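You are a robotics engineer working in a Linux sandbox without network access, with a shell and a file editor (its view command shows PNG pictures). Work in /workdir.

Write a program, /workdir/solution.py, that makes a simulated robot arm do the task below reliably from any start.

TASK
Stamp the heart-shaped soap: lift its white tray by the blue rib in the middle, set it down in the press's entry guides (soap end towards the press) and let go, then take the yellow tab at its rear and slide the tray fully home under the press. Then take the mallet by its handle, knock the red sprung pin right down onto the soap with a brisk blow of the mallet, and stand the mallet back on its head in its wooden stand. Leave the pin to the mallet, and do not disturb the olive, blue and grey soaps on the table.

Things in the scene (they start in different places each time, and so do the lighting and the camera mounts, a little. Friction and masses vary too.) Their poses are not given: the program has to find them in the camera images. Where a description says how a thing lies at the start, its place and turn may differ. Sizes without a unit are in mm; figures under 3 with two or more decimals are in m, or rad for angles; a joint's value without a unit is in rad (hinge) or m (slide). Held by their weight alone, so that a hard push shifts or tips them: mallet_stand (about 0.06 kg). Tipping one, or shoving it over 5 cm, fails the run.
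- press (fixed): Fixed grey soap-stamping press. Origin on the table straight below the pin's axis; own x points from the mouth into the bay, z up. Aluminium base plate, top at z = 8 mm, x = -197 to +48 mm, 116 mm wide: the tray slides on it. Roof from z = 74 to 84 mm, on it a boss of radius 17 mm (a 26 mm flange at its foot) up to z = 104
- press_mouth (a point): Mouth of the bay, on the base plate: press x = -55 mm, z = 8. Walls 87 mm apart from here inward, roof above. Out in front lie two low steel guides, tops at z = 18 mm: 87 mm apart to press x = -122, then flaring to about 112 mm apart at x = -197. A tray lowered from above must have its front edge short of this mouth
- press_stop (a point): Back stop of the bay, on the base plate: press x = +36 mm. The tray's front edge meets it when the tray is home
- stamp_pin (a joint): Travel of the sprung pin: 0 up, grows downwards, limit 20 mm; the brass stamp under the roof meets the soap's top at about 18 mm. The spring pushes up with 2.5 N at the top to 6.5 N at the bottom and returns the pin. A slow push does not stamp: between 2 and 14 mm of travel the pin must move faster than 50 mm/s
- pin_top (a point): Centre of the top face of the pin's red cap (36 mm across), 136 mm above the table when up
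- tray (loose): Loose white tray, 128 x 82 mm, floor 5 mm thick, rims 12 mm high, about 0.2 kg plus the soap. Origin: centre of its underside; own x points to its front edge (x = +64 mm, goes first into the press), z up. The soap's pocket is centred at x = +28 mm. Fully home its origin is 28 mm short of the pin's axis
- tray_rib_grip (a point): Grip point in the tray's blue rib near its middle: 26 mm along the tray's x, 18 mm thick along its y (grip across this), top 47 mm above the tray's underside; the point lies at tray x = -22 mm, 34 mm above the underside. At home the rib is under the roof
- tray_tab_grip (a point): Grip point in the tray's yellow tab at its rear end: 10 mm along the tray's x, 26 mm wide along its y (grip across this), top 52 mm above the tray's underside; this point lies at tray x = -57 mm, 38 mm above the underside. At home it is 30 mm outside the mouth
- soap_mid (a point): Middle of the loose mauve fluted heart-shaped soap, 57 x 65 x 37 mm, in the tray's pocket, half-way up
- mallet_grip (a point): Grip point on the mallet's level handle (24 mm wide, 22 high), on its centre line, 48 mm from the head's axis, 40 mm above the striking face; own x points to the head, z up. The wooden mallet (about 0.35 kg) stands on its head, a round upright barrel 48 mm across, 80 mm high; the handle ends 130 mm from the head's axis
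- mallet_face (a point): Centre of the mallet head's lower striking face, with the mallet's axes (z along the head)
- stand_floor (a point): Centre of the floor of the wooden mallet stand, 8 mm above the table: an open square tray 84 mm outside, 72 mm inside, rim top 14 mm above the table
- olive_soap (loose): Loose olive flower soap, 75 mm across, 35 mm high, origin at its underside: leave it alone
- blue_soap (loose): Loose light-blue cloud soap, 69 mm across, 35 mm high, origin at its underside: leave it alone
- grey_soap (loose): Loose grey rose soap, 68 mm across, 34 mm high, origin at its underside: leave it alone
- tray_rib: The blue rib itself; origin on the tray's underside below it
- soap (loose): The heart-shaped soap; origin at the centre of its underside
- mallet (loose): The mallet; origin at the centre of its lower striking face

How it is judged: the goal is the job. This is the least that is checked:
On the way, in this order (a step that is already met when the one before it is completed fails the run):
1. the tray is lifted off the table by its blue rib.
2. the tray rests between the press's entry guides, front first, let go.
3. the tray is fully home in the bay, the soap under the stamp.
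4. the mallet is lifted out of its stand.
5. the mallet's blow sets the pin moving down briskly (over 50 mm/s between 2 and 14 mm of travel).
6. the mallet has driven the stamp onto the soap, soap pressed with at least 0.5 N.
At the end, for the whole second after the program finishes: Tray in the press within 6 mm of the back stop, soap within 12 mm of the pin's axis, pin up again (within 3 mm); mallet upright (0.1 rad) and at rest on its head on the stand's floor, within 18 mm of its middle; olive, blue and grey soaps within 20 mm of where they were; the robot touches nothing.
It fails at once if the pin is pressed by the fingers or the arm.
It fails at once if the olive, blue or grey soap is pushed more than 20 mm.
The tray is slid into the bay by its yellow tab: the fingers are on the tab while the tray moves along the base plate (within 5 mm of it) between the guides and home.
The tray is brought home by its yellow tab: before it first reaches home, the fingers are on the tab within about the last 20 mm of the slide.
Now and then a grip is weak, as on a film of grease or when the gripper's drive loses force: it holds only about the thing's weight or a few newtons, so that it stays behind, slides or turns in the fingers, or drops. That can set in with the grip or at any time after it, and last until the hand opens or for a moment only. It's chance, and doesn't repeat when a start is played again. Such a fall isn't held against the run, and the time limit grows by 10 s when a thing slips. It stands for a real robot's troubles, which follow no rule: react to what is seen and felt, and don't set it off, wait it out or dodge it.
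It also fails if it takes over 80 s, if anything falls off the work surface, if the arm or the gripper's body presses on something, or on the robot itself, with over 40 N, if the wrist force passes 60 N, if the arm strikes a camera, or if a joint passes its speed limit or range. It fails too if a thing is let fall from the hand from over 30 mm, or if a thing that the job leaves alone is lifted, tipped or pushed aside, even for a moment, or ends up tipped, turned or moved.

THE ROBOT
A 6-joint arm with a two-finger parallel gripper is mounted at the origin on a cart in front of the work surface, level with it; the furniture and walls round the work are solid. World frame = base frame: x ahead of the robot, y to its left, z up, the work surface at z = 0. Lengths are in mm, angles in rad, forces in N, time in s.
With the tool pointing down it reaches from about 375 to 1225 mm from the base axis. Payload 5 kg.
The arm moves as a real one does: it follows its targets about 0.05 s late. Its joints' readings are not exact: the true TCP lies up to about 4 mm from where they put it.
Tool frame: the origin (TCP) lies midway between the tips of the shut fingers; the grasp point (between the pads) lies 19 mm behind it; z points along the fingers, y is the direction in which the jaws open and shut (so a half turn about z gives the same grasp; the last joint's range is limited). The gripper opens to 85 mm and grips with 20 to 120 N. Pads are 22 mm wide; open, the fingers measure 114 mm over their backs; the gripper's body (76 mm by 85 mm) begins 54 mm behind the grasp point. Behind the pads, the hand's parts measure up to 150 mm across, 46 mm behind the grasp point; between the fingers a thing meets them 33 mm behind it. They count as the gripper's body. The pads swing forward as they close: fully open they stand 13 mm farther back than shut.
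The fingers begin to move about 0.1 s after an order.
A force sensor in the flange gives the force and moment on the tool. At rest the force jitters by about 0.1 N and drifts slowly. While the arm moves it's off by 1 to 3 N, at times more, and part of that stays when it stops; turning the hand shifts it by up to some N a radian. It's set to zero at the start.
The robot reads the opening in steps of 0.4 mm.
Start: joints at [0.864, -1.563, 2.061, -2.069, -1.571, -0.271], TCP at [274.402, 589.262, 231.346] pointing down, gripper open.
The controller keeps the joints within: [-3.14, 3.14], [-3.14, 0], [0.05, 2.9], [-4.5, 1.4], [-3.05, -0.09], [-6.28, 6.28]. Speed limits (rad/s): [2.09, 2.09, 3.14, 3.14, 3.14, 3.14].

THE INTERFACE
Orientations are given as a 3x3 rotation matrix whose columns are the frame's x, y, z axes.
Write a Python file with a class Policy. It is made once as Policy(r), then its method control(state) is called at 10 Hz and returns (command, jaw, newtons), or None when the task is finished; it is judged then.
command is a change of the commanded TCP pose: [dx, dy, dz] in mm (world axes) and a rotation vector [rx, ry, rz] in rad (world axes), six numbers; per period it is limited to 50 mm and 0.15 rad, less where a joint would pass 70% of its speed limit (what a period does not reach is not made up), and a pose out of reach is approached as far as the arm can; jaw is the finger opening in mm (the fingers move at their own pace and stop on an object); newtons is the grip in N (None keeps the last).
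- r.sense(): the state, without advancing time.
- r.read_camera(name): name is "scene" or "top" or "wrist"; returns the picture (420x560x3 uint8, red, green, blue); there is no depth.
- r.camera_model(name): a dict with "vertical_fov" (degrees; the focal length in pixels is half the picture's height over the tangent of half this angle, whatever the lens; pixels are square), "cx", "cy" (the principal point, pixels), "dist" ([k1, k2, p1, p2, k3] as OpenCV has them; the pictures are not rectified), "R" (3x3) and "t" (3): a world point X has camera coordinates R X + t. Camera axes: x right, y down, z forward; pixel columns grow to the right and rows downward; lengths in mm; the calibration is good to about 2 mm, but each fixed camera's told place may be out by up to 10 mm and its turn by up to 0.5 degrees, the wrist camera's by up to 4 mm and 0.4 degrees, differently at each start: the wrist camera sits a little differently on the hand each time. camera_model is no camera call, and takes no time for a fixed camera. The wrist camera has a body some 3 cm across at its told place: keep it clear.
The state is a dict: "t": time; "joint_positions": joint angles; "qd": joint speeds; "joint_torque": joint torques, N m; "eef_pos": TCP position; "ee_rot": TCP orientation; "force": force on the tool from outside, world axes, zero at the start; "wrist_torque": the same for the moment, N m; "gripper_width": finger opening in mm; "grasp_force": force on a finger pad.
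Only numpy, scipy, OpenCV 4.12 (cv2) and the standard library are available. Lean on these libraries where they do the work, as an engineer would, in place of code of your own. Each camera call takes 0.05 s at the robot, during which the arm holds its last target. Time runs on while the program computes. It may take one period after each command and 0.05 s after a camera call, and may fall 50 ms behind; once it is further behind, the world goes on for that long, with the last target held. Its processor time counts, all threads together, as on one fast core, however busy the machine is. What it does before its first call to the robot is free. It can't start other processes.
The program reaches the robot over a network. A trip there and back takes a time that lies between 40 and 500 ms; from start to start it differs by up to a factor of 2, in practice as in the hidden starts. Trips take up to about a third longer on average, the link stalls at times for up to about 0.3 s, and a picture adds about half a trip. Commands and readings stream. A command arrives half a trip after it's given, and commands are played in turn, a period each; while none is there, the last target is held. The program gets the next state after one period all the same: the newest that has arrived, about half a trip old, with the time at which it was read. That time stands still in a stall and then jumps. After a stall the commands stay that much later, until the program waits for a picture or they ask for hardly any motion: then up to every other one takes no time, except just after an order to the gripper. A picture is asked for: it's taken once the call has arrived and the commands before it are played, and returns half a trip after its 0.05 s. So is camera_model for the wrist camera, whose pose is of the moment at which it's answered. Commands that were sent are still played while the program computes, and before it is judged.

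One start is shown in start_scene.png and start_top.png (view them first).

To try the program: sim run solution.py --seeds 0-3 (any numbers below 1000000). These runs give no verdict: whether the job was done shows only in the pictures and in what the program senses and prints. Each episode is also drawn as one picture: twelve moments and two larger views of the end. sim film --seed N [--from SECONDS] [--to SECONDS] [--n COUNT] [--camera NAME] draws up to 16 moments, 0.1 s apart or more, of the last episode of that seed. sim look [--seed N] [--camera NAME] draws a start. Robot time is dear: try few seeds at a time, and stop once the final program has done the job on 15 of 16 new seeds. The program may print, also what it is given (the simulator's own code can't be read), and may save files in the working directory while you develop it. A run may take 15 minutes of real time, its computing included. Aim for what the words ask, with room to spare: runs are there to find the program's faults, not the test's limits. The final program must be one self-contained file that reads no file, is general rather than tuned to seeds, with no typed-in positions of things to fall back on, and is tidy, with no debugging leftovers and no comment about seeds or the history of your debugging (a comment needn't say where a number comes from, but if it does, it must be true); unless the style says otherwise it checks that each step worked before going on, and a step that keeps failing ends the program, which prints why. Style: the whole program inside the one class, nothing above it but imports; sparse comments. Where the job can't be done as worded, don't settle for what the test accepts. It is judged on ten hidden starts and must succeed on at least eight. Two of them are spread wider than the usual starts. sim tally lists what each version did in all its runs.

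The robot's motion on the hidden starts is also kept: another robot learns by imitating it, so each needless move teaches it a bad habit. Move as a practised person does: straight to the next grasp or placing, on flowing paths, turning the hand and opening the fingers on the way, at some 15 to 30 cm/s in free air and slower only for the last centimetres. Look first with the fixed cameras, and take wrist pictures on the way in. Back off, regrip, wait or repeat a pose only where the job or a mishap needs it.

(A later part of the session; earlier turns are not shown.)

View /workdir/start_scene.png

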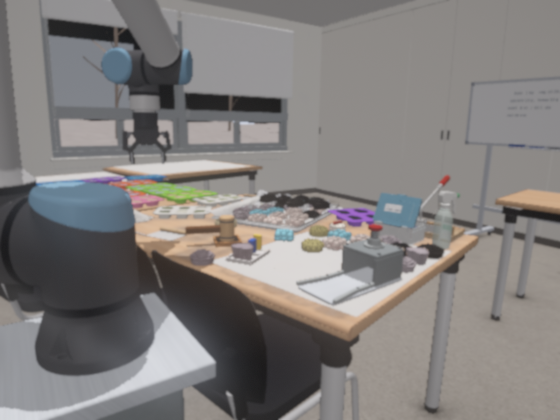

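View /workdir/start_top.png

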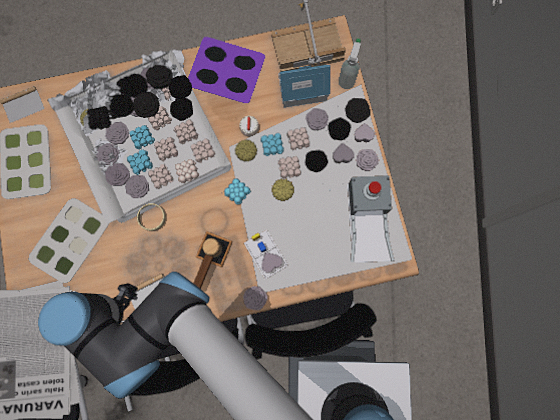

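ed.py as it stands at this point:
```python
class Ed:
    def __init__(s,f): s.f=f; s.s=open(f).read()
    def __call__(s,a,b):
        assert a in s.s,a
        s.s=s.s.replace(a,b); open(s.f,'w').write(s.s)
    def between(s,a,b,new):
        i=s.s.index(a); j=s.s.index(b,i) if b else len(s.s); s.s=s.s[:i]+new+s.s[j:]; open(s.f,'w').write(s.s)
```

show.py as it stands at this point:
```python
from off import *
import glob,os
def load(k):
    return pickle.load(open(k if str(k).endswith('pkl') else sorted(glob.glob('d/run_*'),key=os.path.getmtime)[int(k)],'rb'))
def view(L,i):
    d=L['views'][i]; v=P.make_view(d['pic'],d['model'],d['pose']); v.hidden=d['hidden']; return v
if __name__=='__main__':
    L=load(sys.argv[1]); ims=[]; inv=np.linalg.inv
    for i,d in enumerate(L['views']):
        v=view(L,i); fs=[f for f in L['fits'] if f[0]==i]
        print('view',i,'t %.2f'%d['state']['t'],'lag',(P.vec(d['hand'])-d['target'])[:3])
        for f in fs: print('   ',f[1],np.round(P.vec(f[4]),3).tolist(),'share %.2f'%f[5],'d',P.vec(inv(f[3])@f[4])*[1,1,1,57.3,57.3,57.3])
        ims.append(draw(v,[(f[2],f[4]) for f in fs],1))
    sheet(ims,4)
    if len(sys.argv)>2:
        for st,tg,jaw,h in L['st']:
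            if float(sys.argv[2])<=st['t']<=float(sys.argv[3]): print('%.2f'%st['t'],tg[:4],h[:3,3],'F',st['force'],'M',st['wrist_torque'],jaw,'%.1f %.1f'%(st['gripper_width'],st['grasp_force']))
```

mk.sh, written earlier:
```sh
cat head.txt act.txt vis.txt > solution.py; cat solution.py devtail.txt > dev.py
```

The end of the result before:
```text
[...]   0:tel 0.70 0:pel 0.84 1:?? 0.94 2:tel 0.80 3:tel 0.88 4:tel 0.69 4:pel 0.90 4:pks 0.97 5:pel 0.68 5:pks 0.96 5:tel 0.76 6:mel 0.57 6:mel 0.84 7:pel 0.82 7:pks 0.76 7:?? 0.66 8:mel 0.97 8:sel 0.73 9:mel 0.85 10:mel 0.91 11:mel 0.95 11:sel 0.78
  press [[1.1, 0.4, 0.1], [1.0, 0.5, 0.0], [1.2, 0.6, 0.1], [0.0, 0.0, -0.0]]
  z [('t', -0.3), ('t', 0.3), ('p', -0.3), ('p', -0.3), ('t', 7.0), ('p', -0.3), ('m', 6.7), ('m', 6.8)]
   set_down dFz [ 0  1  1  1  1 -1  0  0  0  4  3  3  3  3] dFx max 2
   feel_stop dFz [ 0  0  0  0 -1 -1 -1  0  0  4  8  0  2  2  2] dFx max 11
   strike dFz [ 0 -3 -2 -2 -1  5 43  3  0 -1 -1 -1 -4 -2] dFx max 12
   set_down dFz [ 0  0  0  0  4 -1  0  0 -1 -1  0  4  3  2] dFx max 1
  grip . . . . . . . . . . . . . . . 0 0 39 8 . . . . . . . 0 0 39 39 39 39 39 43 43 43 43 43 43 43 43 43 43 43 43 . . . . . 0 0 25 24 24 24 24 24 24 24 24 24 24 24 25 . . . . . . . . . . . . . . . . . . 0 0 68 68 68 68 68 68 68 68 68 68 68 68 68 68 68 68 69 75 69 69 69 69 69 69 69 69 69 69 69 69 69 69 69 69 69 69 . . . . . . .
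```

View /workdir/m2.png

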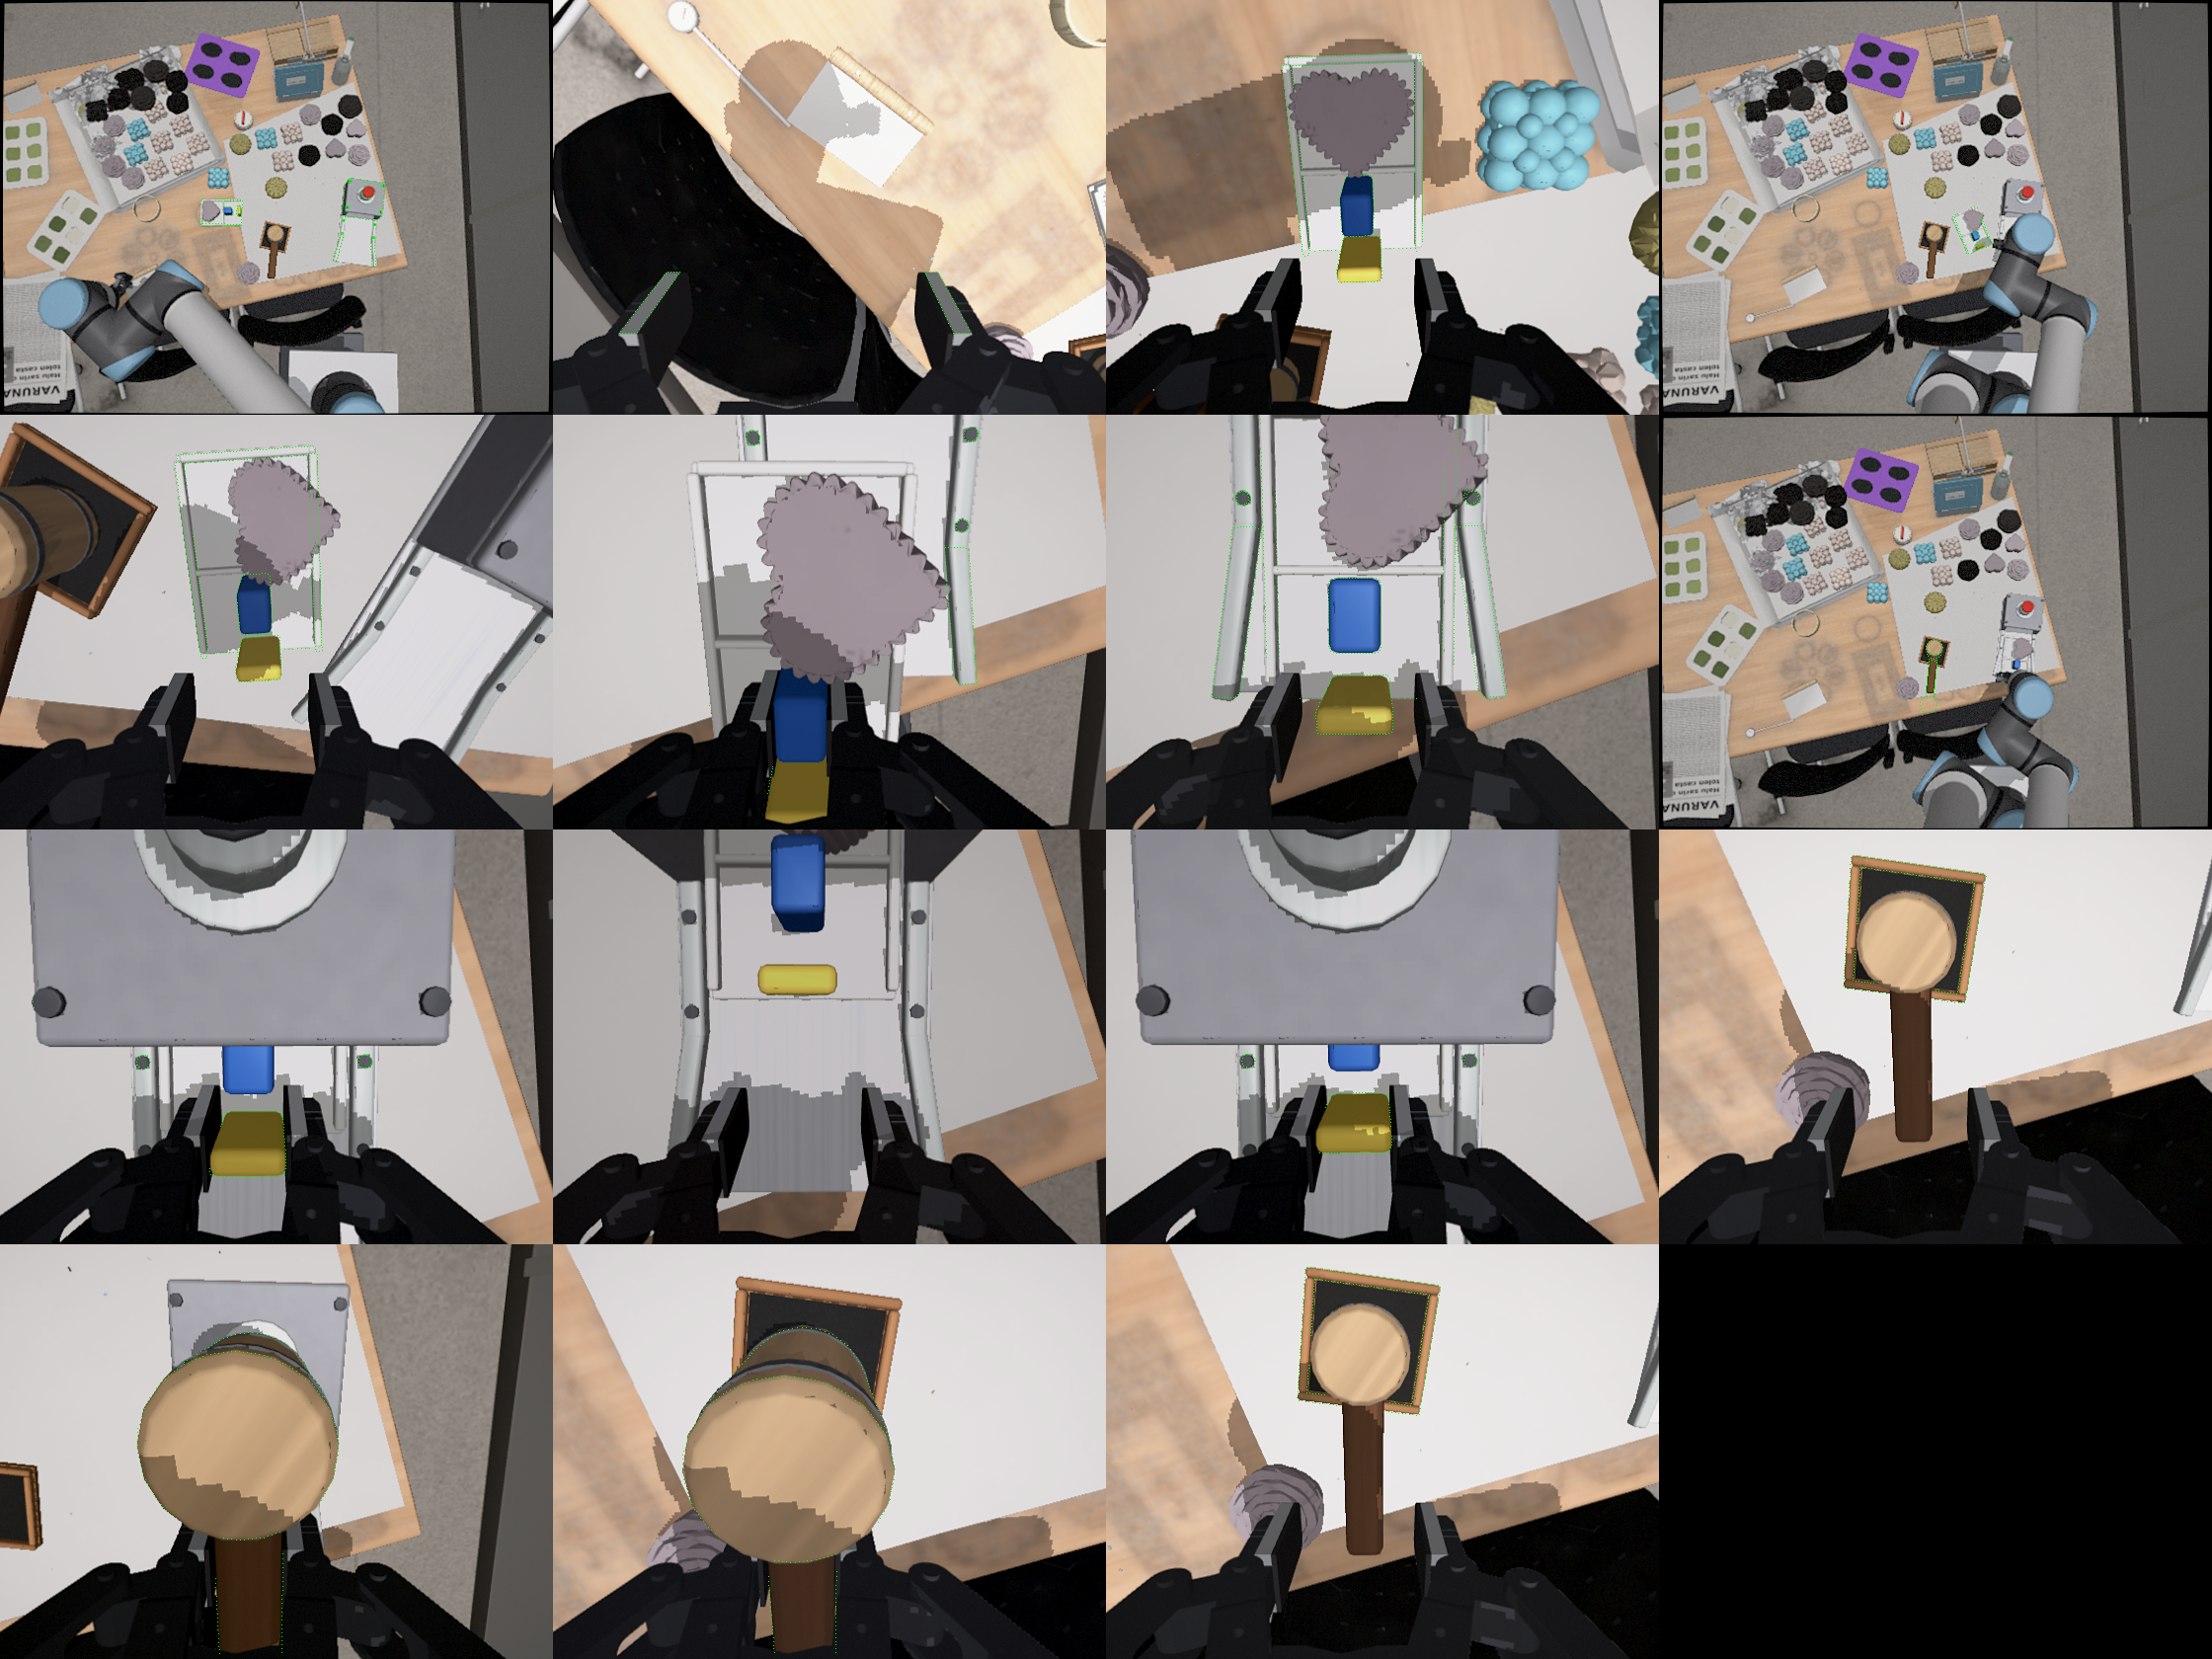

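```bash
cd /workdir; python3 - <<'E'
from ed import Ed
R=Ed('vis.txt')
R("""        self.tray_model = [
""","""        self.soap_model = [(soap[soap[:, 2] > 5] * [0.96, 0.96, 1] - [27, 0, 5], "mauve")]
        self.tray_model = [
""")
R('''"red": 4 * (red - green) / total, "dark": dark, "bright": -dark, "any": np.log(rgb + 10)}''',
'''"red": 4 * (red - green) / total, "mauve": (10 * (np.minimum(red, blue) - green) / total).clip(-0.1, 0.4),
                "dark": -np.log(total), "any": np.log(rgb + 10)}''')
R("        dark = -np.log(total)\n","")
R=Ed('act.txt')
R("""        if not (yield from self.take(tray @ self.rib, 18, 40)):""","""        if self.soap_checks and (yield from self.reseat_soap(view, tray)):
            self.tray = tray
            return False
        if not (yield from self.take(tray @ self.rib, 18, 40)):""")
R("""        # A stop just left""","""        self.soap_checks = 2  # should the tray fall from here on, the soap may jump out of its pocket
        # A stop just left""")
R("        self.stamped = False\n","        self.soap_checks = 0\n        self.stamped = False\n")
R("self.load_tray, 4","self.load_tray, 6")
R('''    def tray_in_guides(''','''    def reseat_soap(self, view, tray):
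        """Put the soap back in its pocket; False if it is there already."""
        at, inv = self.at, np.linalg.inv
        pocket = tray @ at(28, 0, 5)
        span = np.arange(-100, 101, 5)
        guesses = [self.search(view, self.soap_model, pocket @ at(yaw=yaw), {0: span, 1: span}, 5.0)
                   for yaw in np.linspace(0, 2 * np.pi, 20, endpoint=False)]
        soap, _ = max(guesses, key=lambda guess: guess[1])
        span = np.arange(-5, 5.1)
        soap, score = self.search(view, self.soap_model, soap, {0: span, 1: span, 3: span * 0.04}, 3.0)
        if score < 0.25:
            raise RuntimeError("the soap has left the tray and cannot be seen")
        x, y = (inv(pocket) @ soap)[:2, 3]
        if np.hypot(x, y) < 8 or self.tilt(tray) > 0.15:
            return False
        self.soap_checks -= 1
        grasp = soap @ at(7, 0, 34)
        fingers = np.array([(inv(tray) @ grasp @ at(0, side * 48))[:2, 3] for side in (-1, 1)])
        if np.any((abs(fingers[:, 0] + 35) < 45) & (abs(fingers[:, 1]) < 30)):  # the rib or tab is in the way
            grasp = pocket @ at(x, y, 34)
        if grasp[:3, 0] @ tray[:3, 0] < 0:
            grasp = grasp @ at(yaw=np.pi)
        down = pocket @ at(*(inv(grasp) @ soap)[:2, 3] * [-1, 0], 38)
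        if self.hits_press(grasp) or self.hits_press(down):
            return False
        self.jaw = 85.0
        yield from self.move(*self.route(grasp @ at(z=65)))
        if (yield from self.take(grasp, 61, 25, 8)):
            yield from self.move((grasp @ at(z=50), 150), (down @ at(z=46), 150), (down @ at(z=15), 120))
            yield from self.set_down((down, 40))
            yield from self.release()
        yield from self.move((self.above(self.mat(self.target), 60), 200))
        return True

    def tray_in_guides(''')
R("def take(self, grasp, width, newtons):","def take(self, grasp, width, newtons, play=3):")
R("self.grip(width, newtons)","self.grip(width, newtons, play)")
R("def grip(self, width, newtons):","def grip(self, width, newtons, play=3):")
R("- width) < 3 and","- width) < play and")
R("self.jaw = max(self.OPEN, self.state[\"gripper_width\"] + 15)\n        firm = self.state[\"gripper_width\"]\n","firm = self.state[\"gripper_width\"]\n        self.jaw = float(np.clip(firm + 15, self.OPEN, 85))\n")
R("(20.5, 22.5, 24.5)","(20.3, 22.3, 24.3)")
R("""        if (yield from self.grip(26, 25)):
""","""        gap = np.inf
        if (yield from self.grip(26, 25)):
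""")
R("""        yield from self.release()
        here =""","""        yield from self.release()
        if np.isfinite(gap):
            self.tray = self.press @ at(-28 - gap, 0, 8)
            return False
        here =""")
R("""                if (yield from self.feel_stop(gap)) or (yield from self.gap_to_stop()) < 1.5:
                    yield from self.release()
                    return True
        yield from self.release()
""","""                gap = 0 if (yield from self.feel_stop(gap)) else (yield from self.gap_to_stop())
        yield from self.release()
        if gap < 1.5:
            return True
""")
R("if share > 0.3 else np.inf","if share > 0.45 else np.inf")
R=Ed('devtail.txt'); R("shift_mallet","shift_mallet reseat_soap")
E
sh mk.sh; cat > t6.py <<'E'
from show import *
inv=np.linalg.inv; ims=[]; at=P.at
for k in sorted(glob.glob('d/run_*')):
    L=load(k)
    for i,n,m,T0,tray,s in L['fits']:
        d=L['views'][i]
        if n!='tray_model' or not 230<d['pose'][2,3]<270: continue
        view_=view(L,i); t0=time.time()
        pocket = tray @ at(28, 0, 5)
        span = np.arange(-100, 101, 5)
        guesses = [P.search(view_, P.soap_model, pocket @ at(yaw=yaw), {0: span, 1: span}, 5.0) for yaw in np.linspace(0, 2 * np.pi, 20, endpoint=False)]
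        soap, _ = max(guesses, key=lambda guess: guess[1])
        span = np.arange(-5, 5.1)
        soap, score = P.search(view_, P.soap_model, soap, {0: span, 1: span, 3: span * 0.04}, 3.0)
        print(k,i,P.vec(inv(pocket)@soap),score,time.time()-t0)
        ims.append(draw(view_,[(P.soap_model,soap)],1)[:300,100:450]); ims.append(cv2.applyColorMap(((view_.cues['mauve']+.1)*500).astype('uint8'),cv2.COLORMAP_TURBO)[:300,100:450])
sheet(ims,4)
E
python3 t6.py
```

View /workdir/m.png

```text
d/run_a_217281280.pkl 2 [1.   0.   0.   0.04 0.   0.  ] 0.49658296 0.24853825569152832
d/run_b_217701498.pkl 2 [0.   0.   0.   0.04 0.   0.  ] 0.44595626 0.23817944526672363
d/run_c_9044.pkl 2 [1. 0. 0. 0. 0. 0.] 0.3102382 0.24277400970458984
d/run_d_218149.pkl 2 [ 1.   -1.    0.    0.04  0.    0.  ] 0.3751282 0.235062837600708
d/run_e_337605.pkl 2 [-0.   -0.    0.    0.04  0.    0.  ] 0.46120146 0.25363731384277344
d/run_e_337605.pkl 4 [ -3.   -20.     0.     1.57   0.     0.  ] 0.4409468 0.25327229499816895
d/run_e_9139.pkl 2 [-0.  0.  0.  0.  0.  0.] 0.45977905 0.24422740936279297
d/run_e_9139.pkl 3 [-1.  1.  0.  0.  0.  0.] 0.48278067 0.25665998458862305
```

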